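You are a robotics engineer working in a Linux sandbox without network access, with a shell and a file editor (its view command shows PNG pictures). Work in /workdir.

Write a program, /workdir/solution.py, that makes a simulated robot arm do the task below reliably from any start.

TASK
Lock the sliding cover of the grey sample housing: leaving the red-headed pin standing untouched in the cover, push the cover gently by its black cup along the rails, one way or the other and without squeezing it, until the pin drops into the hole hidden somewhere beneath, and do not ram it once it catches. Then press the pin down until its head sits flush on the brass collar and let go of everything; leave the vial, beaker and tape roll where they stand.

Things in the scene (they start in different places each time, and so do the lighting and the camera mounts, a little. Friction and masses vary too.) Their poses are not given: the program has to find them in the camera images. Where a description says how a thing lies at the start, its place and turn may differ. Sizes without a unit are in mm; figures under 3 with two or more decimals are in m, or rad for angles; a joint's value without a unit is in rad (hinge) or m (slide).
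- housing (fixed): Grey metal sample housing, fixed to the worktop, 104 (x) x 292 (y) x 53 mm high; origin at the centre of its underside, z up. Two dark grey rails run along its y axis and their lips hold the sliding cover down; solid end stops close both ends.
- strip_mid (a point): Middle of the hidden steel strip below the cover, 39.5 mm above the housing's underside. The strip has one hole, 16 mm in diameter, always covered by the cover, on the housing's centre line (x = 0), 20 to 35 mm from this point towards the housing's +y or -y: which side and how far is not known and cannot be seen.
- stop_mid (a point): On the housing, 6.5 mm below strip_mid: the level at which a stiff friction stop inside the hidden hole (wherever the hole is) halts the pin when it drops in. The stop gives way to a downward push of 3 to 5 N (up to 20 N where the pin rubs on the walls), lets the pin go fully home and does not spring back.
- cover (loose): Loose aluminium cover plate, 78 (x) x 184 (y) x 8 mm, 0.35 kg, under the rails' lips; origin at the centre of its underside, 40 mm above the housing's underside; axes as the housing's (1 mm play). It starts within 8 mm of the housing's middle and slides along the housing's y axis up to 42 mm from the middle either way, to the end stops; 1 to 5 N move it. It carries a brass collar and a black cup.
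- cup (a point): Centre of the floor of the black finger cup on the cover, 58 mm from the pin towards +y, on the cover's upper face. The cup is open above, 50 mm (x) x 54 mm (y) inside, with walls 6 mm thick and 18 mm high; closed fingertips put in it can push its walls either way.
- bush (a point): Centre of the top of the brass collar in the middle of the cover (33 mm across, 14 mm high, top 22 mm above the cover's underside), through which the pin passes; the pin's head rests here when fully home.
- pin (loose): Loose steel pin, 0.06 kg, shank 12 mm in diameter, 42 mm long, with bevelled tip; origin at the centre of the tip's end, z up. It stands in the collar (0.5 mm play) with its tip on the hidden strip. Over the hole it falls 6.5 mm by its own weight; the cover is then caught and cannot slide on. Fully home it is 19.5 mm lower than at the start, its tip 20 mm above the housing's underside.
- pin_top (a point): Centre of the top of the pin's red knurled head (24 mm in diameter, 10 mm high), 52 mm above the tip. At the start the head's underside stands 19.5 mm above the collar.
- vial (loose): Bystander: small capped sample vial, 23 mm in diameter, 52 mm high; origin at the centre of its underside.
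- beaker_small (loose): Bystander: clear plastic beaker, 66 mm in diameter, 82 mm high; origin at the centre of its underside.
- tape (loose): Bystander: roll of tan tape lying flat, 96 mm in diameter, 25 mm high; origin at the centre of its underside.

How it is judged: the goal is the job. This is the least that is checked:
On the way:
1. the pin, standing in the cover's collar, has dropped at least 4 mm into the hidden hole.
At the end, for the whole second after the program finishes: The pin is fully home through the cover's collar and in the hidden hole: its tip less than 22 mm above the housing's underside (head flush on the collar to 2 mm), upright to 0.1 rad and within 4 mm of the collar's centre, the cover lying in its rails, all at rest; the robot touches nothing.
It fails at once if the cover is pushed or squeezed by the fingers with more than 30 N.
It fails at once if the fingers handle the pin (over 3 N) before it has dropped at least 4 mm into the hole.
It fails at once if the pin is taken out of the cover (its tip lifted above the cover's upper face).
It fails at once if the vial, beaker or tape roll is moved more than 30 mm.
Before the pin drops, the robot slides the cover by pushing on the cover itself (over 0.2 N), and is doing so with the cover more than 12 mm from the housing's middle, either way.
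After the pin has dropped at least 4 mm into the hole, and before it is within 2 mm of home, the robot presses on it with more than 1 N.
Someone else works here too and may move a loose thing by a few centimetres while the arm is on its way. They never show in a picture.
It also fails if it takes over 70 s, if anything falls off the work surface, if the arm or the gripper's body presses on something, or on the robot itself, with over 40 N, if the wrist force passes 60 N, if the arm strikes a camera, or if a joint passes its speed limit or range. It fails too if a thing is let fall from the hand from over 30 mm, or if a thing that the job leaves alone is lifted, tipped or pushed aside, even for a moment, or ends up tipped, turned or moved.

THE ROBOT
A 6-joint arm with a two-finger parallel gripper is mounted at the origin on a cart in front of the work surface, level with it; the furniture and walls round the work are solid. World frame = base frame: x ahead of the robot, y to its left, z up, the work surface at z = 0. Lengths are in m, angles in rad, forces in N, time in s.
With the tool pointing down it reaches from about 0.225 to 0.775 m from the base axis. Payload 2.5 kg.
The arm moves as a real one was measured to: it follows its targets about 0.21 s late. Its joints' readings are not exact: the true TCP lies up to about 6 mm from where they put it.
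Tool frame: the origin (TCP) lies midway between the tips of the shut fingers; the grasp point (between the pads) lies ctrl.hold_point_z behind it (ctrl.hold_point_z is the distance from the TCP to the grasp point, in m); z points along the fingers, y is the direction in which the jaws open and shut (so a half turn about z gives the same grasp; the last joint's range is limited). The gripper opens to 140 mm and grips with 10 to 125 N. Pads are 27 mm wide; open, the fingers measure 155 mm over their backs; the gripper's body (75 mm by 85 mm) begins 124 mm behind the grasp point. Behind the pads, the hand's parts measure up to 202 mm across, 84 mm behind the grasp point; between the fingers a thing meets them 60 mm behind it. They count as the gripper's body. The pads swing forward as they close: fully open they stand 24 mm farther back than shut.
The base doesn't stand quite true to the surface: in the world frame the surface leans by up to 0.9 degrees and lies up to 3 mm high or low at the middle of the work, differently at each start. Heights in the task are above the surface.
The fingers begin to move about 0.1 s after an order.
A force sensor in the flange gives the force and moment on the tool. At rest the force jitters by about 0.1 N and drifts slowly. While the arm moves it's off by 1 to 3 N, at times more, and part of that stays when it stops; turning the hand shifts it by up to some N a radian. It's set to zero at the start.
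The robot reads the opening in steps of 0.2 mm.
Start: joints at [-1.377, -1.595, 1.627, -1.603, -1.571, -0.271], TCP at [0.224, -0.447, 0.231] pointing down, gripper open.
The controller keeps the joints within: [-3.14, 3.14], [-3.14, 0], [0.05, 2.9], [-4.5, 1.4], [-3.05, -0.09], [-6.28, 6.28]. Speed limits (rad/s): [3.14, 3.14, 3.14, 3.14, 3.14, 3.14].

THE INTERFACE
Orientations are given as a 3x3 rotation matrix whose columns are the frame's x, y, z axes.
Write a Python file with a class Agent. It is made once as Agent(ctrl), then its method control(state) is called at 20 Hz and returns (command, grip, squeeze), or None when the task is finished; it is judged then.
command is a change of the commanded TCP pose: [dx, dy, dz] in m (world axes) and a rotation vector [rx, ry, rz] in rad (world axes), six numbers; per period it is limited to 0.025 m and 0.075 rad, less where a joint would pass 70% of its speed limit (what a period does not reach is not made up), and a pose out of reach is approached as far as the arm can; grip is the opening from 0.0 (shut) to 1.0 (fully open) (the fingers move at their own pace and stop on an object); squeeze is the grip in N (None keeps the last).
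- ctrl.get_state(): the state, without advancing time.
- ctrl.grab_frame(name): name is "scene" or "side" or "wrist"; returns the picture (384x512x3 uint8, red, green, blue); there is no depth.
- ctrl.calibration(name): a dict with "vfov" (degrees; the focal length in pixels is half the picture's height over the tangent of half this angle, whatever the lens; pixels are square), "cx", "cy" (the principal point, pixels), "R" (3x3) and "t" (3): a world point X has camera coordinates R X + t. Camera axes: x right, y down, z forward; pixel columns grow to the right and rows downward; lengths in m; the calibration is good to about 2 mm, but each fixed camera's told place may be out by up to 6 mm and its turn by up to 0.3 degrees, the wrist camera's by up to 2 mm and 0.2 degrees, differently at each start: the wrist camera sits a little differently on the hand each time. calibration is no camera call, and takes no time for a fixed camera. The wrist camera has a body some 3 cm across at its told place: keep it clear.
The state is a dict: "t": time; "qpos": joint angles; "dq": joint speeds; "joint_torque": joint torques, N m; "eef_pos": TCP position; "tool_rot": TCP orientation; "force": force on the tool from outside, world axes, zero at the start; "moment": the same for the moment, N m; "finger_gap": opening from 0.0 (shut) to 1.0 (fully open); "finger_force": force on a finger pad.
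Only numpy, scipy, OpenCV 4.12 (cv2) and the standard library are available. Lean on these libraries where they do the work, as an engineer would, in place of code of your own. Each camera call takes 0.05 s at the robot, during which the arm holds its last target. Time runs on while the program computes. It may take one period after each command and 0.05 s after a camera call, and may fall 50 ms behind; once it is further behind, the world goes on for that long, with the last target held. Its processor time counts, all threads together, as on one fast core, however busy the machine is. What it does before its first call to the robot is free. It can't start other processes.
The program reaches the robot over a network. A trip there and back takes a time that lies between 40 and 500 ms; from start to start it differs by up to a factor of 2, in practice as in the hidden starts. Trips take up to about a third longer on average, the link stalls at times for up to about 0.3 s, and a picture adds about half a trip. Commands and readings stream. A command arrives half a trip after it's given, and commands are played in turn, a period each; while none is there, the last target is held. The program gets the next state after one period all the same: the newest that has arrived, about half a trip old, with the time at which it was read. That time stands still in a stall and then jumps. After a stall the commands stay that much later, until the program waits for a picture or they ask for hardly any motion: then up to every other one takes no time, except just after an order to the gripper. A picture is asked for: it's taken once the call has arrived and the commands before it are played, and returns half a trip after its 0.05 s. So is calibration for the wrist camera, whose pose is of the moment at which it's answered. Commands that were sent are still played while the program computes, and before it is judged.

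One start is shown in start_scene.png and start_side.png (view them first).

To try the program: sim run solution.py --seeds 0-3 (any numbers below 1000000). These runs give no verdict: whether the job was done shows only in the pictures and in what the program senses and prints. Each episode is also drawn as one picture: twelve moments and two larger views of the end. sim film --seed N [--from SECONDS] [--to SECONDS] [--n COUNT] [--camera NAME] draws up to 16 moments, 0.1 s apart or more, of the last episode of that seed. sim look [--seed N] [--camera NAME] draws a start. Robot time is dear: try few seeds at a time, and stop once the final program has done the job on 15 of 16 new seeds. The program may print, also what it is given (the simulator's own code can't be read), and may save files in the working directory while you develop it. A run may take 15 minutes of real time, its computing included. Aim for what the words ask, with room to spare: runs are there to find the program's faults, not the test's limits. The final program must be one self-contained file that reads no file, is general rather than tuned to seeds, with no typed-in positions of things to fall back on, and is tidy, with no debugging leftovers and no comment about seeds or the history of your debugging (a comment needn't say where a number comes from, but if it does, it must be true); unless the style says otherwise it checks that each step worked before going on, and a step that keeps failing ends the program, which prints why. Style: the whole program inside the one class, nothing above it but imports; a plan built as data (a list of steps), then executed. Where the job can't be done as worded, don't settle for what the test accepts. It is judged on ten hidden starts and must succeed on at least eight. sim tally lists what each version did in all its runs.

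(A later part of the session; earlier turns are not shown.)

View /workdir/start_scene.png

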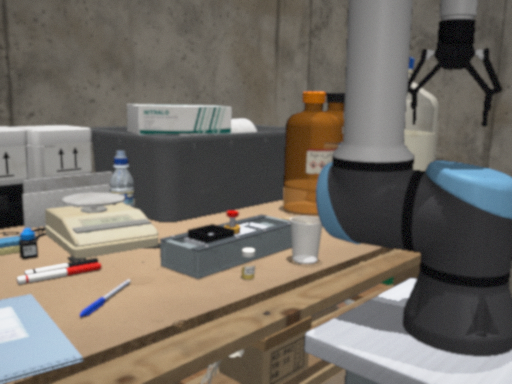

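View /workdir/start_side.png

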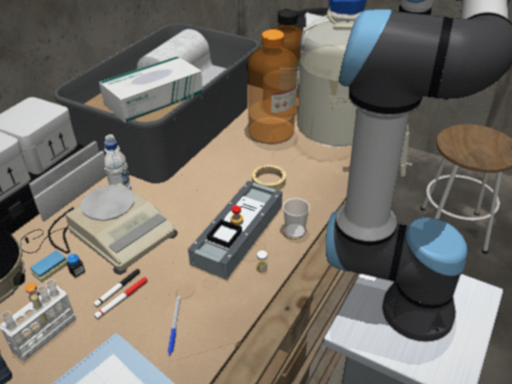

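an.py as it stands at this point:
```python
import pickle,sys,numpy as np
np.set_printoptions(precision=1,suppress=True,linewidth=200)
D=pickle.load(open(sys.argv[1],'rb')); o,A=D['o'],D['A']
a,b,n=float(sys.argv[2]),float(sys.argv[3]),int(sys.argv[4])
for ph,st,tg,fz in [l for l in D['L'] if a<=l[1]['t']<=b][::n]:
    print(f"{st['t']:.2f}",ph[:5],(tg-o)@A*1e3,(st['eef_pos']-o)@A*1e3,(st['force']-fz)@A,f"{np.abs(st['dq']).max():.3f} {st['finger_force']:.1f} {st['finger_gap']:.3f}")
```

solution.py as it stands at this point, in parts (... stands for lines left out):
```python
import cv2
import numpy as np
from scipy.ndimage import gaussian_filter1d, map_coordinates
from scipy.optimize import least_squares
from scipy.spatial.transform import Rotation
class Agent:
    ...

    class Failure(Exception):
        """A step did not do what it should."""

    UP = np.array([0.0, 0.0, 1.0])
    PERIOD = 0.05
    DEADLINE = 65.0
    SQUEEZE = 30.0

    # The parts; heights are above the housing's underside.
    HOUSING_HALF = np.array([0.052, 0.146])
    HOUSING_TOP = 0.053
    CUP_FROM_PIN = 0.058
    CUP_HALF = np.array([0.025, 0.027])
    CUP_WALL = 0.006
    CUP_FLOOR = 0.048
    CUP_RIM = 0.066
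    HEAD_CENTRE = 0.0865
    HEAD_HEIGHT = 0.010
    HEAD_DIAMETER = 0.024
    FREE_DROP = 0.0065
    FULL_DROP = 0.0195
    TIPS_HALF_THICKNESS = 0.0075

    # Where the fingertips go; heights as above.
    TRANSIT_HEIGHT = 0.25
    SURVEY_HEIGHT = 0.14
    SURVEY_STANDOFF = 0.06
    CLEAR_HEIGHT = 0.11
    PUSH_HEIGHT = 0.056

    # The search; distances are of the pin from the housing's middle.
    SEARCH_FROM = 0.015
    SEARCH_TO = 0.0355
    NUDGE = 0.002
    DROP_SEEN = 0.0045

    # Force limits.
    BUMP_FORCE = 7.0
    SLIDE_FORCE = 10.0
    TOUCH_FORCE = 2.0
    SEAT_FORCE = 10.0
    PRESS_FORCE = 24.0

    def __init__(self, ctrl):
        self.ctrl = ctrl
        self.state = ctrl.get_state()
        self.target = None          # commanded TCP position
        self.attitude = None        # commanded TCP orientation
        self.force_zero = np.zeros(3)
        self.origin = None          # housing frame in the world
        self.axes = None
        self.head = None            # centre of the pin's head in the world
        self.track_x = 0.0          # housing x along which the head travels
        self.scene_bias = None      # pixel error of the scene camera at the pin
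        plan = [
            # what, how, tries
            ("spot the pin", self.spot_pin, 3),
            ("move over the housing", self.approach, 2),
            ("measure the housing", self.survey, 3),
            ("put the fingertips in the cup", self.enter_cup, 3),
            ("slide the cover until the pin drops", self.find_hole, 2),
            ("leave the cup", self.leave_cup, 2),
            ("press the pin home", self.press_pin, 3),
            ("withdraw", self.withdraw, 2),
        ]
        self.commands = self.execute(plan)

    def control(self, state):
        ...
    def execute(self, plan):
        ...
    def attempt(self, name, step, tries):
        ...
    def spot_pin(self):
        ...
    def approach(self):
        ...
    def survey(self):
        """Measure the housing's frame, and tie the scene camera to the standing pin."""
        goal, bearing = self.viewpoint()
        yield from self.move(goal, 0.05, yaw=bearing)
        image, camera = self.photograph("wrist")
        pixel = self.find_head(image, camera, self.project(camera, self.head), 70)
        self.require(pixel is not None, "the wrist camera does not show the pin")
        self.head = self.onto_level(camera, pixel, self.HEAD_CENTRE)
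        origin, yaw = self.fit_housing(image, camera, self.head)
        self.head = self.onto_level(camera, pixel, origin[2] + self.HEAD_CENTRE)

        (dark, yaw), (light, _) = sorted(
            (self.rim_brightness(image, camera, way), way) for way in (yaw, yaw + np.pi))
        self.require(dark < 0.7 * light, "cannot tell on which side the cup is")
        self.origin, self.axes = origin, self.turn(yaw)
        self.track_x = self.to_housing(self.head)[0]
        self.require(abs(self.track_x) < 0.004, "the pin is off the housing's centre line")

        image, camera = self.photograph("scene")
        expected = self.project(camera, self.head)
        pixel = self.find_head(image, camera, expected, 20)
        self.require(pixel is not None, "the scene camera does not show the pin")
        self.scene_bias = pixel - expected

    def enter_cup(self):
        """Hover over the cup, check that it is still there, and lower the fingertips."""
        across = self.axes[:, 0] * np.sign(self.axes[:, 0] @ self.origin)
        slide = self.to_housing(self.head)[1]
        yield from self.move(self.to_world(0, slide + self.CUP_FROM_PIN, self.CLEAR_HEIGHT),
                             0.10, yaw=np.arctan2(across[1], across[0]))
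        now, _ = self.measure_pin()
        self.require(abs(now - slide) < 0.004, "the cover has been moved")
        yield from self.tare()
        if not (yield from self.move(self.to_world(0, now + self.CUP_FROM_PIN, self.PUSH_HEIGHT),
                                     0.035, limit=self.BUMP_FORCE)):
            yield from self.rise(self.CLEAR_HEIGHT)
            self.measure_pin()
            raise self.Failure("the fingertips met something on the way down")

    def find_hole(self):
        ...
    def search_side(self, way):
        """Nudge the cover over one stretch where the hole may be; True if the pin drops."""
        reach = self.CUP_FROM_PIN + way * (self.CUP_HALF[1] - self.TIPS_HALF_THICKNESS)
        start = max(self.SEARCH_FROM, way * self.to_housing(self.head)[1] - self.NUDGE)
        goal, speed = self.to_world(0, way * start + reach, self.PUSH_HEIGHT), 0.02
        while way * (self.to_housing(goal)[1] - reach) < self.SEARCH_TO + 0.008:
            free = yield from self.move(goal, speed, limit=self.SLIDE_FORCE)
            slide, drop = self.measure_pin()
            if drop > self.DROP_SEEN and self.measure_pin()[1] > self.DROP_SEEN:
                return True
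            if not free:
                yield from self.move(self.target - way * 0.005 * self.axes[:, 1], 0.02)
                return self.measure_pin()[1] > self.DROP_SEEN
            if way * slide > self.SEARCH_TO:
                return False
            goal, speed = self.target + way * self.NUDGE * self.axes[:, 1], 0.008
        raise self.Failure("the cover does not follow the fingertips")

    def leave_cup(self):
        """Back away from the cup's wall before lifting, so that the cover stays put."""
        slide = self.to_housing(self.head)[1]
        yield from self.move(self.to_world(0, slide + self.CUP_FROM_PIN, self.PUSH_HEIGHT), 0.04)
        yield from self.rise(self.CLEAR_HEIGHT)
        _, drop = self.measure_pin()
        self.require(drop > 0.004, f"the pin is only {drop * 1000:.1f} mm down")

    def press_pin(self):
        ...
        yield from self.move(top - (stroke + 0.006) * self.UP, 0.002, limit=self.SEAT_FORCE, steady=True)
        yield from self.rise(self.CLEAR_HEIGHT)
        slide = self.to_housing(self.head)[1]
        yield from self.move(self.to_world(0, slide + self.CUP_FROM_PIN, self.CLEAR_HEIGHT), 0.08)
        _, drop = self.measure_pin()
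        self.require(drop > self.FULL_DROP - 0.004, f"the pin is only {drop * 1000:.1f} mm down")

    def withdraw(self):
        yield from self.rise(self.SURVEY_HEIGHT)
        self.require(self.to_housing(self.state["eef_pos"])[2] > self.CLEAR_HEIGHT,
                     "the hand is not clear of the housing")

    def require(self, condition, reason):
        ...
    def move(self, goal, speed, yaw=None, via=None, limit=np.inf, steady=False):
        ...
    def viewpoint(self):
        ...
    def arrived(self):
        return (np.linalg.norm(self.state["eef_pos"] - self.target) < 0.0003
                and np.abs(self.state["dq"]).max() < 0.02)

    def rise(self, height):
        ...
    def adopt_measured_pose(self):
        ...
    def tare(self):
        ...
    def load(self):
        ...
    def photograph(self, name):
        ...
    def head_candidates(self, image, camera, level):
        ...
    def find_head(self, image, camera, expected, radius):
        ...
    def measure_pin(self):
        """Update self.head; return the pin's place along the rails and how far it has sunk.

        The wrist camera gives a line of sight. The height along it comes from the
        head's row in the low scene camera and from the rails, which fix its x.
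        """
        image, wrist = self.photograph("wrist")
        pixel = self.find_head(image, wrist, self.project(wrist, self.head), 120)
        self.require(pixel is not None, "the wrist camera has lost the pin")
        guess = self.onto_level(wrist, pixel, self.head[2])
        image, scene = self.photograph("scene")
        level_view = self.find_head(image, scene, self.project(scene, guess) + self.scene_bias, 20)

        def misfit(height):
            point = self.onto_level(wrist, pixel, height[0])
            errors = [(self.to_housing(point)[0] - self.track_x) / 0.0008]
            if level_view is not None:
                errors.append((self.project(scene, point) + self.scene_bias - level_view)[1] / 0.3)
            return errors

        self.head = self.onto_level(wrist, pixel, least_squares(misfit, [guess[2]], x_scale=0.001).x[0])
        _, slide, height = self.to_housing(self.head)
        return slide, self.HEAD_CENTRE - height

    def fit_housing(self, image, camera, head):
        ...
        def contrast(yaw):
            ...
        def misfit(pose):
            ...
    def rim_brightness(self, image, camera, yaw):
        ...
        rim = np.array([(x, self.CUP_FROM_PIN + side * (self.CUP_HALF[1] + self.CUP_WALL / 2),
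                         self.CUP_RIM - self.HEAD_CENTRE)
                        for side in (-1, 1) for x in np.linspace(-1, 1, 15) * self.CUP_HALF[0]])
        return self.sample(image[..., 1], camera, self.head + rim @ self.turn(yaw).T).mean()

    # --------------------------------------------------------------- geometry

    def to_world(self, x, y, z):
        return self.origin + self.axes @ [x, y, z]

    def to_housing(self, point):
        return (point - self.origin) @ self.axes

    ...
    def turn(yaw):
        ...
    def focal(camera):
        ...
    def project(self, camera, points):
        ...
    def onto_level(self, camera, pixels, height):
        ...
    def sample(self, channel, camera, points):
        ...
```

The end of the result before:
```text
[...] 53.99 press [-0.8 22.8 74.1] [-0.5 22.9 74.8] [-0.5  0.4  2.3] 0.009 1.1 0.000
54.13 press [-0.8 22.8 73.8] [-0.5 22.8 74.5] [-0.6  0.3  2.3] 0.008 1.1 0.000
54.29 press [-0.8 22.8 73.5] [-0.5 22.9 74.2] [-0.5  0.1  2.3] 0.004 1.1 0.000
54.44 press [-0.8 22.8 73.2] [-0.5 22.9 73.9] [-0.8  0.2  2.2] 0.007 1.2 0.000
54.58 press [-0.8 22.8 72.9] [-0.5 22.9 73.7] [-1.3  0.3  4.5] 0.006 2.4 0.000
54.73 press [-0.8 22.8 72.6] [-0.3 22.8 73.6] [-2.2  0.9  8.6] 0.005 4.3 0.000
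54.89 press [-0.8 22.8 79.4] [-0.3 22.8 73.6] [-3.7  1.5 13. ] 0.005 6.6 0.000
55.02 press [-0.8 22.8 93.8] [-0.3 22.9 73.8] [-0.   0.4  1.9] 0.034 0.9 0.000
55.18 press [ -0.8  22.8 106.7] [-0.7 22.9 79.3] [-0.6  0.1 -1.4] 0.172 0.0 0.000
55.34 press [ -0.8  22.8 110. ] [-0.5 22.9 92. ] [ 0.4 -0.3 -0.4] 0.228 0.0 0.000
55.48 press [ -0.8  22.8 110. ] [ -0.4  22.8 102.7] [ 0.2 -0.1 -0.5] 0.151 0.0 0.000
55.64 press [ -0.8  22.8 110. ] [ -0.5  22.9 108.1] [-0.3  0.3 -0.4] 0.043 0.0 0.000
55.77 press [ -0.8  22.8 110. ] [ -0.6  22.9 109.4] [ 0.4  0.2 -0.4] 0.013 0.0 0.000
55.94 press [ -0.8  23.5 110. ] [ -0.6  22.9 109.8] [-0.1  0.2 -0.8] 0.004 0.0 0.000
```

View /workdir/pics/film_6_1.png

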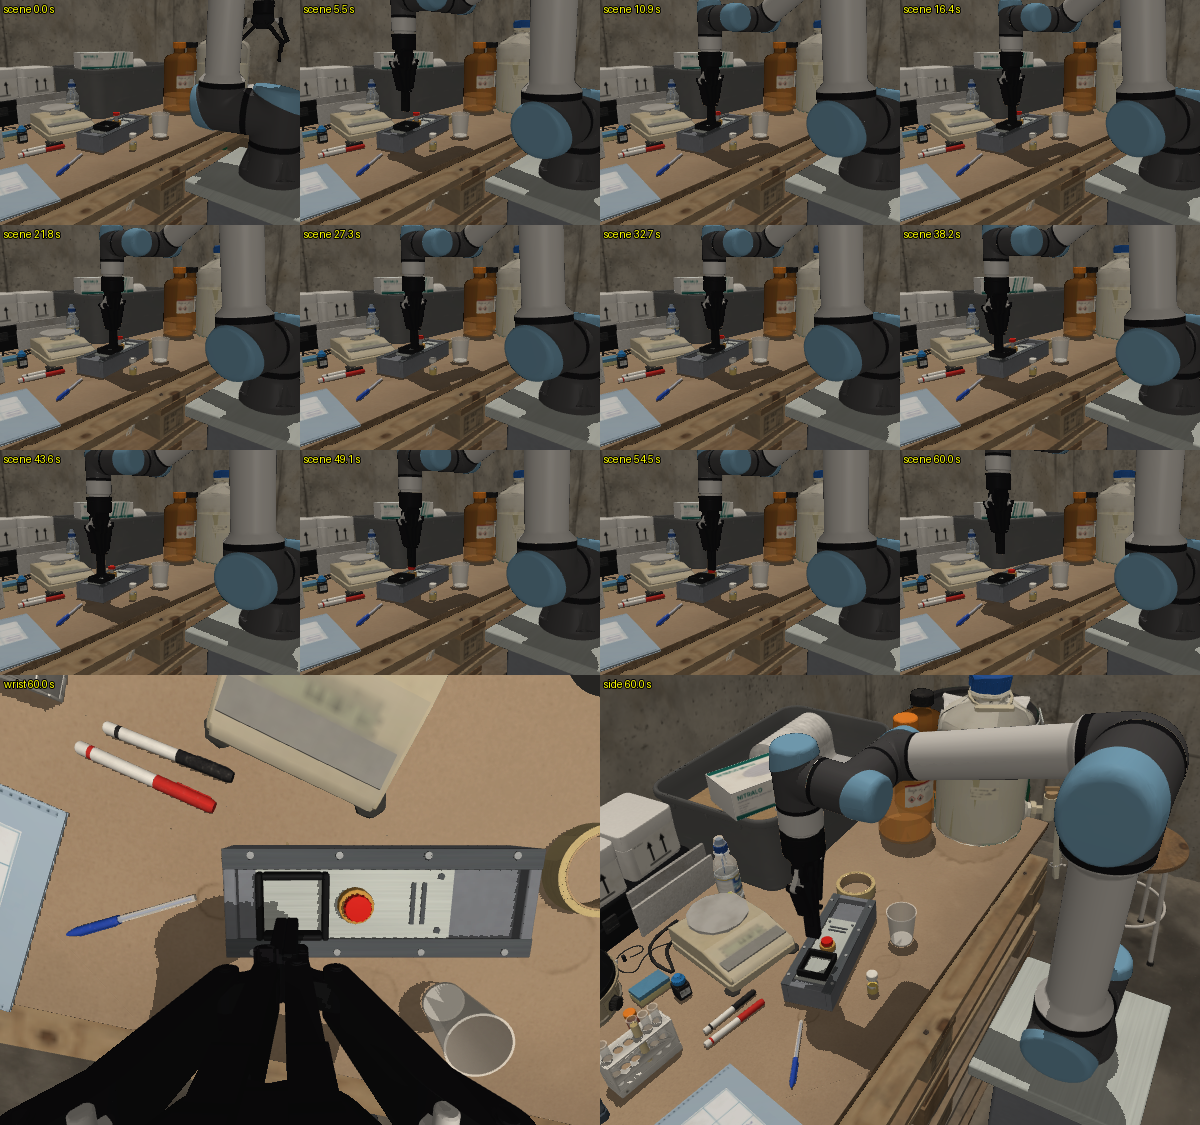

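```bash
cd /workdir; python3 - <<'E'
s=open('solution.py').read()
def rep(a,b):
    global s
    assert s.count(a)==1,a
    s=s.replace(a,b)
def between(a,b,new):
    global s
    i=s.index(a); j=s.index(b,i); s=s[:i]+new+s[j:]
rep('''    SQUEEZE = 30.0
''','''    SQUEEZE = 30.0
    ARM_GIVE = 0.00025              # allowance for the arm's deflection, m per N
''')
rep('''    PUSH_HEIGHT = 0.056
''','''    ABOVE_RIM = 0.077
    PUSH_HEIGHT = 0.058
    SEAT_MARGIN = 0.006             # doubt about the height of the seated head
''')
between('    SEARCH_FROM','    def __init__','''    RUN_UP = 0.014
    SEARCH_FROM = 0.019
    SEARCH_TO = 0.0365
    END_STOP = 0.042
    NUDGE = 0.0025
    DROP_SEEN = 0.0045
    HOME_SEEN = 0.018

    # Force limits.
    BUMP_FORCE = 7.0
    SLIDE_FORCE = 11.0
    SEAT_FORCE = 6.0                # on top of the pin's drag
    PRESS_FORCE = 24.0

''')
rep("    FREE_DROP = 0.0065\n","")
rep('''        self.scene_bias = pixel - expected
''','''        self.scene_bias = pixel - expected

        before = self.head
        self.measure_pin()
        self.require(np.linalg.norm(self.head - before) < 0.002, "the pin moved between pictures")
''')
between('        slide = self.to_housing(self.head)[1]\n        yield from self.move(self.to_world(0, slide + self.CUP_FROM_PIN, self.CLEAR','    def withdraw','''        for height in (self.CLEAR_HEIGHT, self.ABOVE_RIM):
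            yield from self.move(self.over_cup(height), 0.08, yaw=np.arctan2(across[1], across[0]))
            self.measure_pin()
            self.require(np.linalg.norm(self.over_cup(height) - self.target) < 0.005, "the cover has been moved")
        yield from self.tare()
        if not (yield from self.move(self.over_cup(self.PUSH_HEIGHT), 0.015, limit=self.BUMP_FORCE)):
            yield from self.rise(self.CLEAR_HEIGHT)
            self.measure_pin()
            raise self.Failure("the fingertips met something on the way down")

    def find_hole(self):
        """Search the nearer side of the middle first, then the other."""
        if self.pin_dropped():
            return
        yield from self.move(self.over_cup(self.PUSH_HEIGHT), 0.03)
        yield from self.tare()
        first = 1 if self.slide() >= 0 else -1
        for way in (first, -first):
            if (yield from self.search_side(way)):
                return
        raise self.Failure("the pin did not drop on either side")

    def search_side(self, way):
        """Nudge the cover over one stretch where the hole may be; True if the pin drops."""
        forward = way * self.axes[:, 1]
        slack = self.CUP_HALF[1] - self.TIPS_HALF_THICKNESS
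        at_middle = self.to_world(0, self.CUP_FROM_PIN + way * slack, self.PUSH_HEIGHT)
        distance, speed = max(self.RUN_UP, way * self.slide() - self.NUDGE), 0.022
        while distance < self.END_STOP + self.NUDGE:
            if not (yield from self.move(at_middle + distance * forward, speed, limit=self.SLIDE_FORCE)):
                held_at = (self.state["eef_pos"] - at_middle) @ forward
                yield from self.move(at_middle + (held_at - 0.005) * forward, 0.05)
                return self.pin_dropped()
            if self.pin_dropped():
                return True
            if way * self.slide() > self.SEARCH_TO:
                return False
            distance += max(self.NUDGE, min(2 * self.NUDGE, self.SEARCH_FROM - way * self.slide()))
            speed = 0.010
        raise self.Failure("the cover does not follow the fingertips")

    def leave_cup(self):
        """Back away from the cup's wall before lifting, so that the cover stays put."""
        yield from self.move(self.over_cup(self.to_housing(self.target)[2]), 0.04)
        yield from self.rise(self.CLEAR_HEIGHT)
        self.require(self.pin_dropped(), "the pin is not in the hole")

    def press_pin(self):
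        """Push the head through the friction stop, then creep on until the collar is felt."""
        top = self.head + self.UP * self.HEAD_HEIGHT / 2
        seat = top - self.UP * (self.FULL_DROP - self.drop())
        margin = self.UP * self.SEAT_MARGIN
        yield from self.move(np.append(top[:2], self.target[2]), 0.08)
        yield from self.move(top + margin, 0.04)
        yield from self.tare()
        yield from self.move(seat + margin, 0.006, limit=self.PRESS_FORCE, steady=True)
        firm = min(self.load() + self.SEAT_FORCE * (1 + self.presses), self.PRESS_FORCE)
        self.presses += 1
        unopposed = yield from self.move(seat - margin, 0.0018, limit=firm, steady=True)
        yield from self.rise(self.CLEAR_HEIGHT)
        yield from self.move(self.over_cup(self.CLEAR_HEIGHT), 0.08)
        self.measure_pin()
        self.require(not unopposed, "the collar was not felt")
        self.require(self.drop() > self.HOME_SEEN, f"the pin is only {self.drop() * 1000:.1f} mm down")

''')
rep('''at the pin
        plan''','''at the pin
        self.presses = 0            # each further press on the pin is firmer
        plan''')
rep("self.target) < 0.0003\n","self.target) < 0.0005 + self.ARM_GIVE * self.load()\n")
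rep("Update self.head; return the pin's place along the rails and how far it has sunk.","Update self.head from new pictures.")
rep('''        _, slide, height = self.to_housing(self.head)
        return slide, self.HEAD_CENTRE - height
''','''
    def pin_dropped(self):
        """True if two measurements running show the pin down in the hole."""
        for _ in range(2):
            self.measure_pin()
            if self.drop() < self.DROP_SEEN:
                return False
        return True
''')
rep('''    def to_world(''','''    def slide(self):
        """The pin's place along the rails, from the housing's middle."""
        return self.to_housing(self.head)[1]

    def drop(self):
        """How far the pin has sunk since the survey."""
        return self.HEAD_CENTRE - self.to_housing(self.head)[2]

    def over_cup(self, height):
        return self.to_world(0, self.slide() + self.CUP_FROM_PIN, height)

    def to_world(''')
open('solution.py','w').write(s)
w=open('wrap.txt').read()
w=w.replace("r[1]*1e3","s.drop()*1e3").replace('''; print(f"[{s.state['t']:.1f}] {name}")''','')
w=w.replace('''            fn = ''','''            for ph in ('put','slide','leave','press'):
                X=[l for l in s.L if l[0].startswith(ph)]
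                if X:
                    F=[np.linalg.norm(l[1]['force']-X[-1][3]) for l in X]; i=int(np.argmax(F))
                    print(f"  {ph} t={X[0][1]['t']:.1f} F={F[i]:.1f} z={s.to_housing(X[i][1]['eef_pos'])[2]*1e3:.1f}",end=';')
            fn = ''')
open('wrap.txt','w').write(w)
E
cat solution.py wrap.txt > dev.py; sim run dev.py --seeds 2-5
```

```text
seed 2: ran (47.43 s)
  peaks (forces smoothed over 0.04 s; joint_speed as a share of its limit): {'wrist_N': 11.73, 'joint_speed': 0.3}
  printed:
      origin [492.7  -4.5  -5.9] -11.8 [-0.1 -2.9 86.5] [-1.5 -0.4]
    Done: the cover is locked and the pin is home.
      slide/drop -2.9/0.0 -2.7/0.7 -2.7/0.6 -2.9/0.7 -13.2/1.1 -18.2/0.8 -20.7/1.0 -23.2/1.2 -25.7/1.2 -28.2/1.3 -30.7/1.0 -33.2/1.1 -35.7/1.3 -38.2/1.4 12.9/0.3 18.0/0.4 21.2/0.6 25.6/0.4 26.0/6.6 26.5/7.6 26.9/7.6 26.9/7.7 27.5/20.3
      put t=2.9 F=2.1 z=132.7;  slide t=9.1 F=2.9 z=57.7;  leave t=29.7 F=1.9 z=62.3;  press t=33.3 F=12.2 z=74.2;d/r_60737.pkl
seed 3: ran (61.22 s)
  peaks (forces smoothed over 0.04 s; joint_speed as a share of its limit): {'wrist_N': 23.9, 'joint_speed': 0.28}
  printed:
      origin [458.1 -64.1  -7.7] 2.3 [-0.6 -2.2 86.6] [-0.9 -3.4]
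    press the pin home: the pin is only 17.3 mm down
    press the pin home: the pin is only 17.3 mm down
    press the pin home: the pin is only 17.3 mm down
    Stopping: could not press the pin home.
      slide/drop -2.2/-0.1 -2.7/-0.9 -3.0/-0.9 -3.0/-0.9 -13.0/-0.3 -18.1/-0.0 -20.6/-0.1 -23.1/-0.1 -25.5/-0.2 -28.1/0.0 -30.6/0.0 -33.1/0.1 -35.6/-0.0 -38.0/-0.1 13.8/-1.5 21.4/-1.3 21.9/4.9 22.5/5.7 22.5/6.1 22.5/6.1 23.2/17.3 23.3/17.3 23.2/17.3
      put t=2.6 F=1.4 z=140.7;  slide t=8.2 F=2.3 z=57.9;  leave t=26.4 F=2.1 z=57.9;  press t=29.6 F=24.5 z=73.3;d/r_60737.pkl
seed 4: ran (34.93 s)
  peaks (forces smoothed over 0.04 s; joint_speed as a share of its limit): {'wrist_N': 13.49, 'joint_speed': 0.27}
  printed:
      origin [536.2 -15.8  -6.3] -12.0 [ 0.3 -1.3 86.6] [-0.5 -5.2]
    Done: the cover is locked and the pin is home.
      slide/drop -1.3/-0.1 -2.1/0.6 -2.5/0.7 -2.7/0.6 -13.0/1.0 -20.5/0.9 -20.9/7.4 -20.9/7.4 -20.5/6.9 -20.5/6.9 -21.1/20.7
      put t=2.8 F=1.6 z=128.9;  slide t=9.2 F=2.0 z=57.7;  leave t=17.5 F=1.9 z=75.6;  press t=20.9 F=13.9 z=75.7;d/r_60737.pkl
seed 5: ran (52.62 s)
  peaks (forces smoothed over 0.04 s; joint_speed as a share of its limit): {'wrist_N': 12.78, 'joint_speed': 0.29}
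  printed:
      origin [485.  -53.1  -7.8] -6.2 [ 0.1 -2.7 86.6] [-2.4 -5.7]
    Done: the cover is locked and the pin is home.
      slide/drop -2.7/-0.1 -3.4/-0.2 -3.7/-0.3 -3.8/-0.4 -14.2/0.7 -19.0/1.0 -21.6/1.0 -24.0/0.8 -26.5/0.9 -29.0/1.0 -31.5/1.0 -34.0/1.2 -36.5/1.3 13.0/-0.7 20.5/-0.4 21.0/7.4 20.4/7.2 20.9/7.4 20.9/7.5 21.4/20.1
      put t=2.8 F=1.2 z=144.7;  slide t=9.2 F=2.5 z=57.7;  leave t=33.5 F=1.4 z=97.3;  press t=38.0 F=12.9 z=75.5;d/r_60737.pkl
seed 2 drawn, picture: /workdir/pics/film_10_2.png
seed 3 drawn, picture: /workdir/pics/film_10_3.png
seed 4 drawn, picture: /workdir/pics/film_10_4.png
seed 5 drawn, picture: /workdir/pics/film_10_5.png
4 run
```

View /workdir/pics/film_10_3.png

```bash
cd /workdir; cat > crops.py <<'E'
import pickle,sys,numpy as np,cv2
from solution import Agent
class C:
    def get_state(s): return {}
a=Agent(C()); rows=[]
for fn in sys.argv[1:]:
    D=pickle.load(open(fn,'rb')); S=[p for p in D['P'] if p[0]=='scene']
    sl=[p for p in S if p[1].startswith('slide')]
    row=[]
    for p in (S[1],sl[min(8,len(sl)-3)],[p for p in S if p[1].startswith('leave')][-1],S[-1]):
        u,v=a.project(p[3],D['o']+[0,0,.07]).astype(int)
        row.append(cv2.resize(p[2][v-22:v+12,u-30:u+30,::-1],None,fx=6,fy=6,interpolation=cv2.INTER_CUBIC))
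    rows.append(np.hstack(row))
cv2.imwrite('m.png',np.vstack(rows))
E
python3 crops.py d/r_60737.pkl; python3 an.py d/r_60737.pkl 11 16 2;  python3 an.py d/r_60737.pkl 40 50 3
```

View /workdir/m.png

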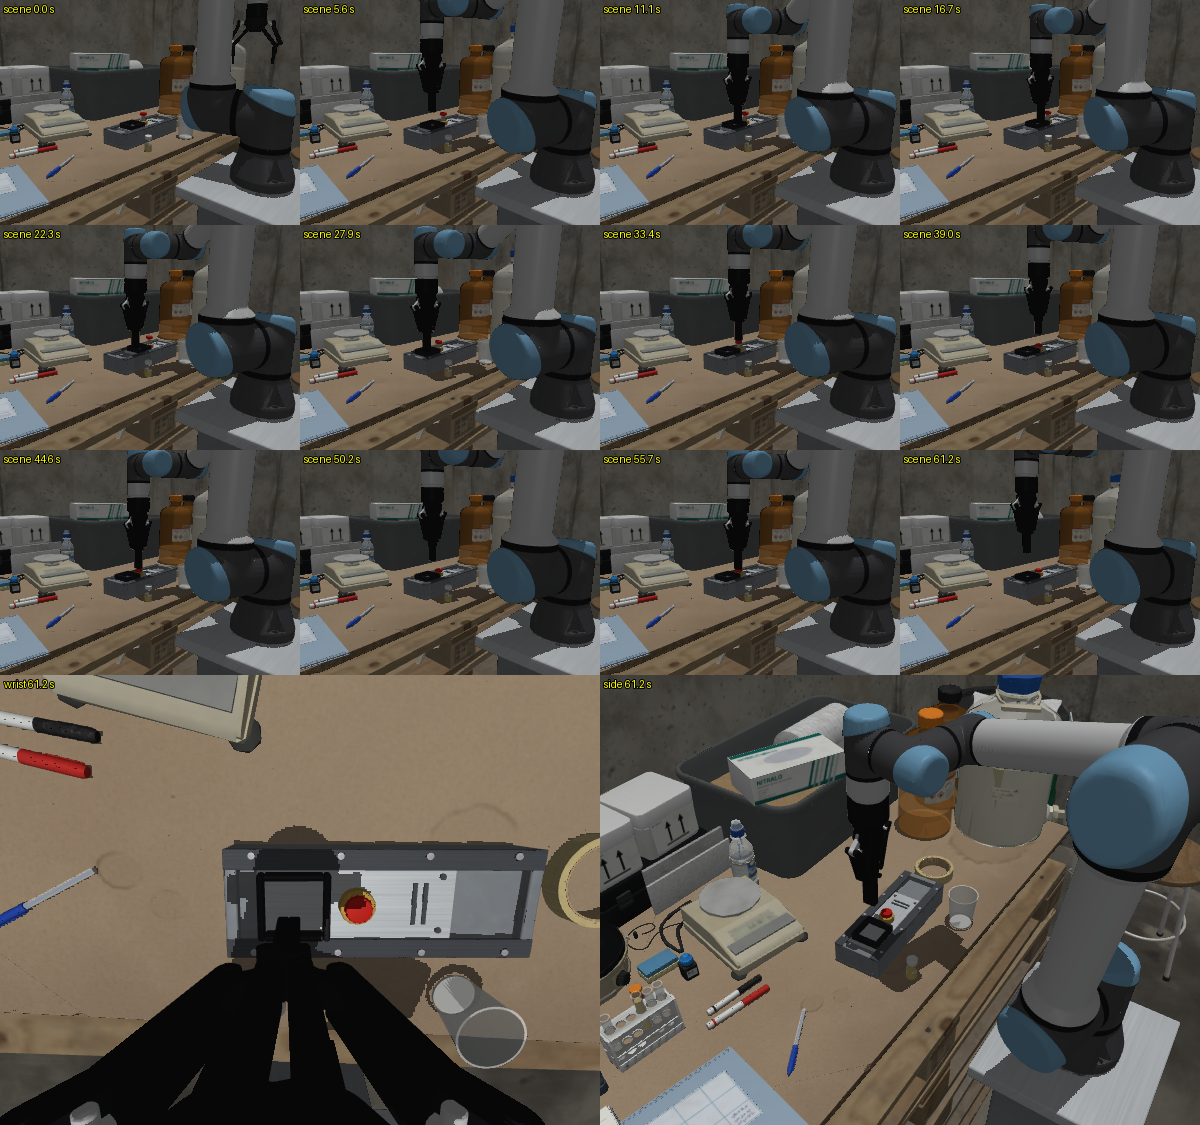

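```text
11.07 slide [ 0. 24. 58.] [ 0.3 24.9 57.7] [-0.1  1.6 -0.4] 0.003 0.5 -0.000
11.18 slide [ 0.  22.7 58. ] [ 0.3 24.9 57.7] [-0.2  1.6 -0.4] 0.004 0.5 -0.000
11.27 slide [ 0.  21.3 58. ] [ 0.3 24.9 57.7] [-0.3  1.6 -0.4] 0.004 0.5 -0.000
11.38 slide [-0. 20. 58.] [ 0.3 24.6 57.7] [-0.1  2.  -0.3] 0.010 0.5 -0.000
11.47 slide [-0.  19.5 58. ] [ 0.3 23.8 57.7] [-0.4  1.9 -0.7] 0.023 0.5 -0.000
11.57 slide [-0.  19.5 58. ] [ 0.3 22.7 57.7] [-0.5  1.8 -0.4] 0.025 0.5 -0.000
11.68 slide [-0.  19.5 58. ] [ 0.3 21.5 57.7] [-0.3  1.3 -0.5] 0.022 0.5 -0.000
11.78 slide [-0.  19.5 58. ] [ 0.3 20.6 57.7] [-0.2  1.4 -0.5] 0.015 0.5 -0.000
11.88 slide [ 0.  19.2 58. ] [ 0.3 20.2 57.7] [-0.1  1.4 -0.5] 0.007 0.5 -0.000
12.39 slide [-0.  17.9 58. ] [ 0.3 19.9 57.7] [-0.   1.7 -0.7] 0.003 0.5 -0.000
12.49 slide [ 0. 17. 58.] [ 0.3 19.9 57.7] [ 0.2  1.7 -0.6] 0.005 0.5 -0.000
12.58 slide [ 0. 17. 58.] [ 0.3 19.4 57.7] [ 0.   1.8 -1. ] 0.017 0.5 -0.000
12.69 slide [ 0. 17. 58.] [ 0.3 18.5 57.7] [-0.2  1.7 -0.5] 0.019 0.5 -0.000
12.79 slide [ 0. 17. 58.] [ 0.3 17.9 57.7] [-0.2  1.4 -0.2] 0.009 0.5 -0.000
12.88 slide [ 0.  16.7 58. ] [ 0.3 17.6 57.7] [-0.1  1.6 -0.9] 0.006 0.5 -0.000
13.43 slide [ 0.  15.4 58. ] [ 0.3 17.4 57.7] [ 0.2  1.6 -1. ] 0.003 0.5 -0.000
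13.53 slide [-0.  14.5 58. ] [ 0.3 17.4 57.7] [-0.   1.6 -0.8] 0.004 0.5 -0.000
13.63 slide [-0.  14.5 58. ] [ 0.3 16.9 57.7] [ 0.   1.9 -0.9] 0.017 0.5 -0.000
13.72 slide [-0.  14.5 58. ] [ 0.3 16.1 57.7] [-0.3  1.7 -0.8] 0.017 0.4 -0.000
13.82 slide [-0.  14.5 58. ] [ 0.2 15.4 57.6] [-0.1  1.  -0.5] 0.008 0.4 -0.000
14.33 slide [-0.  13.6 58. ] [ 0.3 14.9 57.7] [-0.4  2.  -0.3] 0.003 0.5 -0.000
14.43 slide [-0.  12.3 58. ] [ 0.2 14.9 57.6] [ 0.1  1.9 -0.7] 0.002 0.5 -0.000
14.53 slide [-0. 12. 58.] [ 0.2 14.7 57.7] [-0.4  1.9 -0.8] 0.011 0.5 -0.000
14.63 slide [-0. 12. 58.] [ 0.3 13.9 57.7] [-0.4  1.6 -0.8] 0.019 0.4 -0.000
14.73 slide [-0. 12. 58.] [ 0.2 13.2 57.6] [-0.4  1.8 -0.6] 0.013 0.4 -0.000
14.82 slide [ 0.  11.7 58. ] [ 0.2 12.8 57.6] [-0.2  1.7 -0.7] 0.008 0.4 -0.000
15.52 slide [ 0.  10.4 58. ] [ 0.2 12.4 57.6] [-0.3  1.5 -0.8] 0.002 0.4 -0.000
15.62 slide [ 0.   9.5 58. ] [ 0.2 12.4 57.6] [-0.2  1.7 -0.7] 0.005 0.4 -0.000
15.70 slide [ 0.   9.5 58. ] [ 0.3 12.  57.7] [ 0.3  1.5 -0.9] 0.016 0.4 -0.000
15.82 slide [ 0.   9.5 58. ] [ 0.2 11.  57.6] [-0.2  1.4 -1. ] 0.017 0.4 -0.000
15.92 slide [ 0.   9.5 58. ] [ 0.2 10.4 57.6] [-0.   1.3 -1. ] 0.011 0.4 -0.000
40.02 press [  0.   80.5 110. ] [  0.3  72.3 109.7] [-0.3  0.2 -0.2] 0.146 0.0 0.000
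40.19 press [  0.   80.5 110. ] [  0.3  78.8 109.7] [-0.4  0.1 -0.1] 0.041 0.0 0.000
40.34 press [ -0.   79.7 110. ] [  0.3  80.3 109.7] [ 0.2 -0.1 -0.4] 0.013 0.0 0.000
40.91 press [ -0.1  69.2 110. ] [  0.3  80.8 109.7] [ 0.3 -0.1 -0.1] 0.004 0.0 0.000
41.06 press [ -0.3  51.9 110. ] [  0.3  79.2 109.7] [-0.2  0.6 -0.1] 0.066 0.0 0.000
41.21 press [ -0.5  34.6 110. ] [  0.2  70.7 109.7] [0.5 1.1 0.2] 0.178 0.0 0.000
41.35 press [ -0.6  24.1 110. ] [  0.2  56.9 109.7] [ 0.7 -0.4  0.3] 0.235 0.0 0.000
41.51 press [ -0.6  23.2 110. ] [  0.1  40.1 109.7] [-0.5  0.2 -0.4] 0.205 0.0 0.000
41.66 press [ -0.6  23.2 110. ] [ -0.1  29.  109.7] [ 0.   0.1 -0.4] 0.096 0.0 0.000
41.81 press [ -0.6  23.2 110. ] [ -0.3  24.9 109.7] [ 0.2  0.2 -0.4] 0.028 0.0 0.000
41.96 press [ -0.6  23.2 110. ] [ -0.3  23.9 109.7] [ 0.1  0.5 -0. ] 0.008 0.0 0.000
42.09 press [ -0.6  23.2 108.6] [ -0.3  23.6 109.7] [ 0.3  0.5 -0.2] 0.003 0.0 0.000
42.26 press [ -0.6  23.2 102.3] [ -0.3  23.5 109.7] [-0.1  0.1 -0.1] 0.009 0.0 0.000
42.41 press [-0.6 23.2 93.6] [ -0.2  23.5 108.1] [0.5 0.9 0.3] 0.063 0.0 0.000
42.56 press [-0.6 23.2 85.5] [ -0.2  23.5 103. ] [0.1 0.1 0.5] 0.124 0.0 0.000
42.71 press [-0.6 23.2 80.6] [-0.2 23.5 95.4] [-0.1 -0.2  0.2] 0.152 0.0 0.000
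42.86 press [-0.6 23.2 80.2] [-0.3 23.5 87.7] [ 0.2  0.3 -0.7] 0.132 0.0 0.000
43.00 press [-0.6 23.2 80.2] [-0.3 23.5 82.7] [-0.1  0.3 -0.6] 0.065 0.0 0.000
43.16 press [-0.6 23.2 80.2] [-0.3 23.5 80.6] [0.3 0.4 0.4] 0.021 0.0 0.000
43.31 press [-0.6 23.2 80.2] [-0.3 23.5 80.1] [-0.   0.4  0.5] 0.007 0.0 0.000
43.46 press [-0.6 23.2 79.6] [-0.3 23.5 80. ] [-0.1  0.1 -0.2] 0.005 0.0 0.000
43.61 press [-0.6 23.2 78.6] [-0.3 23.5 79.9] [-0.1  0.1  0. ] 0.005 0.0 0.000
43.76 press [-0.6 23.2 78. ] [-0.3 23.5 79.4] [-0.2  0.2 -0.1] 0.014 0.0 0.000
43.91 press [-0.6 23.2 78. ] [-0.3 23.5 78.6] [-0.2  0.4 -0.4] 0.017 0.0 0.000
44.06 press [-0.6 23.2 77.7] [-0.3 23.5 78. ] [ 0.1  0.5 -0.2] 0.009 0.0 0.000
44.21 press [-0.6 23.2 77.5] [-0.3 23.5 77.8] [-0.1  0.1 -0.3] 0.006 0.0 0.000
44.36 press [-0.6 23.2 77.2] [-0.3 23.5 77.5] [0.1 0.3 0. ] 0.006 0.0 0.000
44.51 press [-0.6 23.2 76.9] [-0.3 23.5 77.3] [-0.1  0.1 -0.2] 0.006 0.0 0.000
44.66 press [-0.6 23.2 76.6] [-0.3 23.5 77. ] [ 0.   0.  -0.3] 0.007 0.0 0.000
44.80 press [-0.6 23.2 76.4] [-0.3 23.5 76.7] [ 0.2  0.5 -0.1] 0.008 0.0 0.000
44.96 press [-0.6 23.2 76.1] [-0.3 23.5 76.4] [-0.5  0.3 -0.5] 0.005 0.0 0.000
45.11 press [-0.6 23.2 75.8] [-0.3 23.5 76.2] [ 0.   0.1 -0.4] 0.007 0.0 0.000
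45.24 press [-0.6 23.2 75.6] [-0.3 23.5 75.9] [-0.1 -0.  -0.2] 0.005 0.0 0.000
45.40 press [-0.6 23.2 75.3] [-0.3 23.5 75.6] [-0.1  0.3 -0.2] 0.005 0.0 0.000
45.55 press [-0.6 23.2 75. ] [-0.3 23.5 75.4] [-0.1  0.1 -0.4] 0.004 0.0 0.000
45.71 press [-0.6 23.2 74.8] [-0.3 23.5 75.1] [-0.1  0.4 -0.4] 0.005 0.0 0.000
45.85 press [-0.6 23.2 74.5] [-0.3 23.5 74.8] [ 0.1  0.3 -0.4] 0.005 0.0 0.000
46.01 press [-0.6 23.2 74.2] [-0.3 23.5 74.5] [ 0.   0.2 -0.4] 0.006 0.0 0.000
46.14 press [-0.6 23.2 73.9] [-0.3 23.5 74.3] [-0.1 -0.  -0.4] 0.004 0.0 0.000
46.30 press [-0.6 23.2 73.7] [-0.3 23.5 74. ] [-0.1  0.3 -0.4] 0.005 0.0 0.000
46.46 press [-0.6 23.2 73.4] [-0.3 23.5 73.7] [ 0.2  0.2 -0.1] 0.006 0.0 0.000
46.61 press [-0.6 23.2 73.1] [-0.2 23.5 73.6] [-0.4  0.4  2.5] 0.004 1.5 0.000
46.75 press [-0.6 23.2 72.9] [-0.1 23.5 73.5] [-2.   1.1  7. ] 0.003 3.5 0.000
46.91 press [-0.6 23.2 72.6] [-0.  23.4 73.5] [-3.4  1.6 11.4] 0.004 6.0 0.000
47.06 press [-0.6 23.2 79.4] [ 0.1 23.4 73.4] [-5.5  2.2 16.6] 0.003 8.4 0.000
47.20 press [-0.6 23.2 93.8] [-0.  23.4 73.6] [-0.3  0.5  3.5] 0.028 2.1 0.000
47.36 press [ -0.6  23.2 106.7] [-0.4 23.6 78.6] [ 0.1  0.8 -1.5] 0.177 0.0 0.000
47.50 press [ -0.6  23.2 110. ] [-0.2 23.5 89.6] [ 0.5  0.2 -1.8] 0.241 0.0 0.000
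47.66 press [ -0.6  23.2 110. ] [ -0.1  23.4 102.1] [ 0.  -0.3 -0.8] 0.167 0.0 0.000
47.81 press [ -0.6  23.2 110. ] [ -0.2  23.5 107.7] [-0.1  0.1 -1. ] 0.058 0.0 0.000
47.96 press [ -0.6  23.2 110. ] [ -0.2  23.5 109.2] [ 0.4  0.5 -0.9] 0.012 0.0 0.000
48.10 press [ -0.5  29.3 110. ] [ -0.3  23.5 109.6] [ 0.   0.1 -1.1] 0.006 0.0 0.000
48.25 press [ -0.4  43.7 110. ] [ -0.3  23.9 109.7] [-0.2 -0.4 -0.9] 0.025 0.0 0.000
48.41 press [ -0.2  60.8 110. ] [ -0.2  29.3 109.7] [ 0.3 -0.6 -0.7] 0.124 0.0 0.000
48.56 press [ -0.1  75.2 110. ] [ -0.   41.2 109.7] [-0.  -0.  -1.1] 0.207 0.0 0.000
48.71 press [  0.   81.2 110. ] [  0.2  56.6 109.7] [-1.   0.3 -0.4] 0.224 0.0 0.000
48.85 press [  0.   81.2 110. ] [  0.3  70.  109.7] [ 0.6  0.8 -0.6] 0.174 0.0 0.000
49.01 press [  0.   81.2 110. ] [  0.3  78.3 109.8] [-0.  -0.3 -0.8] 0.062 0.0 0.000
49.16 press [ -0.   80.4 110. ] [  0.3  80.7 109.7] [ 0.4 -0.4 -1.1] 0.017 0.0 0.000
49.72 press [ -0.1  69.8 110. ] [  0.3  81.5 109.7] [ 0.  -0.5 -0.5] 0.004 0.0 0.000
49.88 press [ -0.3  52.3 110. ] [  0.3  80.1 109.7] [-0.4  0.2 -0.7] 0.059 0.0 0.000
```

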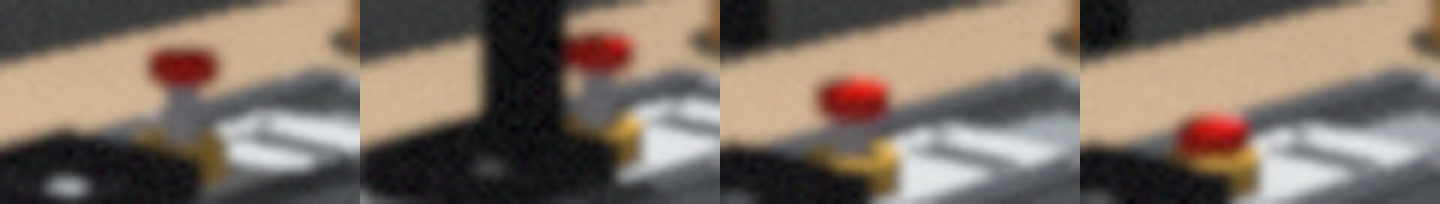

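```bash
cd /workdir; python3 - <<'E'
s=open('solution.py').read()
def rep(a,b):
    global s
    assert s.count(a)==1,a
    s=s.replace(a,b)
def between(a,b,new):
    global s
    i=s.index(a); j=s.index(b,i); s=s[:i]+new+s[j:]
rep("    FULL_DROP = 0.0195\n","    FULL_DROP = 0.0195\n    STROKE = 0.013                  # from the friction stop to home\n")
rep("    SEAT_MARGIN = 0.006             # doubt about the height of the seated head\n",
"""
    # Doubt about the height of the pin's head.
    REACH_MARGIN = 0.007            # relative to the fingertips, before touching it
    SIGHT_MARGIN = 0.004            # of its drop, as seen
    FEEL_MARGIN = 0.002             # of its stroke, as felt
""")
between('    RUN_UP','    # Force limits','''    RUN_UP = 0.014                  # no hole can catch the pin this near the middle
    NUDGE = 0.003
    STATIONS = (RUN_UP, *np.arange(0.0185, 0.037, NUDGE))
    DROP_SEEN = 0.004

''')
rep("    SEAT_FORCE","    TOUCH_FORCE = 1.3\n    SEAT_FORCE")
rep("is firmer\n","is firmer\n        self.touched_at = None      # TCP height at which the head was first felt\n")
between("        first = 1 if","    def leave_cup",'''        slack = self.CUP_HALF[1] - self.TIPS_HALF_THICKNESS
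        trim = 0.0
        for way, station in self.search_route():
            goal = self.to_world(0, station + self.CUP_FROM_PIN + way * slack + trim, self.PUSH_HEIGHT)
            speed = 0.025 if np.linalg.norm(goal - self.target) > 3 * self.NUDGE else 0.012
            free = yield from self.move(goal, speed, limit=self.SLIDE_FORCE)
            if not free:
                held_at = self.to_housing(self.state["eef_pos"])[1]
                yield from self.move(self.to_world(0, held_at - way * self.NUDGE, self.PUSH_HEIGHT), 0.05)
            if self.pin_dropped():
                return
            self.require(free, "the cover is jammed")
            self.require(abs(station - self.slide()) < 0.007, "the cover does not follow the fingertips")
            if way * station == self.RUN_UP:
                trim += station - self.slide()
        raise self.Failure("the pin did not drop on either side")

    def search_route(self):
        """The (direction of push, place of the pin) pairs at which to stop and look."""
        way, start = (1 if self.slide() >= 0 else -1), abs(self.slide())
        return ([(way, way * station) for station in self.STATIONS if station > start]
                + [(-way, way * station) for station in self.STATIONS[::-1] if station <= start]
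                + [(-way, -way * station) for station in self.STATIONS])

''')
between("        margin = self.UP","    def withdraw",'''        margin = self.UP * self.REACH_MARGIN
        yield from self.move(np.append(top[:2], self.target[2]), 0.08)
        yield from self.move(top + margin, 0.04)
        yield from self.tare()
        if self.presses == 0:
            nearly_home = seat + margin
            if not (yield from self.move(nearly_home, 0.005, limit=self.TOUCH_FORCE, steady=True)):
                self.touched_at = self.state["eef_pos"][2]
                nearly_home[2] = max(self.touched_at - self.STROKE, seat[2]) + self.FEEL_MARGIN
                yield from self.move(nearly_home, 0.006, limit=self.SLIDE_FORCE, steady=True)
        self.presses += 1
        firm = min(self.load() + self.SEAT_FORCE * self.presses, self.PRESS_FORCE)
        unopposed = yield from self.move(seat - margin, 0.0015, limit=firm, steady=True)
        stopped_at = self.state["eef_pos"][2]
        yield from self.rise(self.CLEAR_HEIGHT)
        yield from self.move(self.over_cup(self.CLEAR_HEIGHT), 0.08)
        self.measure_pin()
        self.require(not unopposed, "the collar was not felt")

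        # Without a full stroke felt, the cameras alone must show the head flush.
        full_stroke = self.touched_at is not None and self.touched_at - stopped_at > self.STROKE - self.FEEL_MARGIN
        gap = self.FULL_DROP - self.drop()
        self.require(gap < (self.SIGHT_MARGIN if full_stroke else 0.001),
                     f"the head stands {gap * 1000:.1f} mm above the collar")

''')
open('solution.py','w').write(s)
w=open('wrap.txt').read()
w=w.replace('''fn = f"d/r_{int(s.P[0][3]['cx']*1e4)%100000}.pkl"; print(fn)''','''fn = f"d/r_{s.head[0]*1e3:.0f}_{s.head[1]*1e3:.0f}.pkl"; print(' touch', s.touched_at and round((s.touched_at-s.origin[2])*1e3,1), fn)''')
w=w.replace("    def measure_pin(s):","    def find_head(s,*a):\n        r=super().find_head(*a)\n        if r is None: print('  head unseen',s.phase,a[-1])\n        return r\n    def measure_pin(s):")
open('wrap.txt','w').write(w)
E
rm d/r_*; cat solution.py wrap.txt > dev.py; sim run dev.py --seeds 5-8
```

```text
seed 5: ran (50.34 s)
  peaks (forces smoothed over 0.04 s; joint_speed as a share of its limit): {'wrist_N': 12.58, 'joint_speed': 0.29}
  printed:
      origin [485.  -53.1  -7.8] -6.2 [ 0.1 -2.7 86.6] [-2.4 -5.7]
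    Done: the cover is locked and the pin is home.
      slide/drop -2.7/-0.1 -3.4/-0.2 -3.7/-0.3 -3.8/-0.4 -14.2/0.7 -18.5/1.0 -21.5/1.1 -24.5/0.8 -27.5/0.9 -30.5/1.0 -33.5/1.2 -36.5/1.4 13.3/-0.7 21.0/-0.4 21.3/7.0 21.3/7.1 21.7/7.2 21.7/7.2 21.9/20.1
      put t=2.8 F=1.2 z=144.7;  slide t=9.2 F=2.6 z=57.7;  leave t=30.2 F=1.7 z=57.6;  press t=34.7 F=13.2 z=75.5; touch 88.1 d/r_486_-31.pkl
seed 6: ran (52.48 s)
  peaks (forces smoothed over 0.04 s; joint_speed as a share of its limit): {'wrist_N': 12.36, 'joint_speed': 0.28}
  printed:
      origin [468.3 -62.4  -3.1] -3.5 [-0.  -8.8 86.5] [-2.3 -4.6]
    Done: the cover is locked and the pin is home.
      slide/drop -8.8/0.0 -9.6/0.0 -10.0/-0.1 -10.1/-0.1 -13.5/0.4 -18.5/0.6 -21.5/0.5 -24.5/0.6 -27.5/0.6 -30.5/0.6 -33.5/0.5 -36.5/0.6 12.4/-0.2 19.3/-0.1 24.2/-0.3 24.6/7.0 25.2/6.5 25.4/6.8 25.4/6.8 25.9/18.2
      put t=2.7 F=1.5 z=102.2;  slide t=9.1 F=2.2 z=57.5;  leave t=32.5 F=1.6 z=57.6;  press t=36.9 F=12.5 z=73.2; touch 85.8 d/r_470_-36.pkl
seed 7: ran (34.47 s)
  peaks (forces smoothed over 0.04 s; joint_speed as a share of its limit): {'wrist_N': 11.36, 'joint_speed': 0.28}
  printed:
      origin [501.5 -15.9  -3.4] -7.7 [-0.4 -5.6 86.5] [ 1.6 -2.4]
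    Done: the cover is locked and the pin is home.
      slide/drop -5.6/0.0 -6.4/0.2 -6.7/0.2 -6.8/0.2 -12.7/1.9 -21.1/1.7 -24.1/1.8 -24.5/8.6 -24.2/8.4 -24.1/7.3 -24.1/7.2 -24.3/21.3
      put t=2.8 F=2.3 z=131.8;  slide t=9.2 F=3.2 z=57.6;  leave t=16.1 F=1.8 z=57.5;  press t=19.7 F=12.3 z=73.3; touch 86.0 d/r_497_-40.pkl
seed 8: ran (43.72 s)
  peaks (forces smoothed over 0.04 s; joint_speed as a share of its limit): {'wrist_N': 11.56, 'joint_speed': 0.28}
  printed:
      origin [488.6 -26.7  -7.1] 8.1 [ 0.2 -5.4 86.5] [-0.9 -6.7]
    Done: the cover is locked and the pin is home.
      slide/drop -5.4/-0.0 -6.2/0.7 -6.4/0.5 -6.5/0.4 -12.5/0.9 -18.6/1.4 -21.5/1.1 -24.6/1.0 -29.9/1.0 -33.0/1.3 -33.4/9.1 -33.4/9.1 -33.5/9.0 -33.5/9.0 -33.7/21.4
      put t=2.6 F=1.7 z=138.3;  slide t=8.9 F=2.1 z=57.5;  leave t=24.1 F=1.4 z=57.5;  press t=28.4 F=12.0 z=74.1; touch 86.7 d/r_492_-60.pkl
seed 5 drawn, picture: /workdir/pics/film_14_5.png
seed 6 drawn, picture: /workdir/pics/film_14_6.png
seed 7 drawn, picture: /workdir/pics/film_14_7.png
seed 8 drawn, picture: /workdir/pics/film_14_8.png
4 run
```

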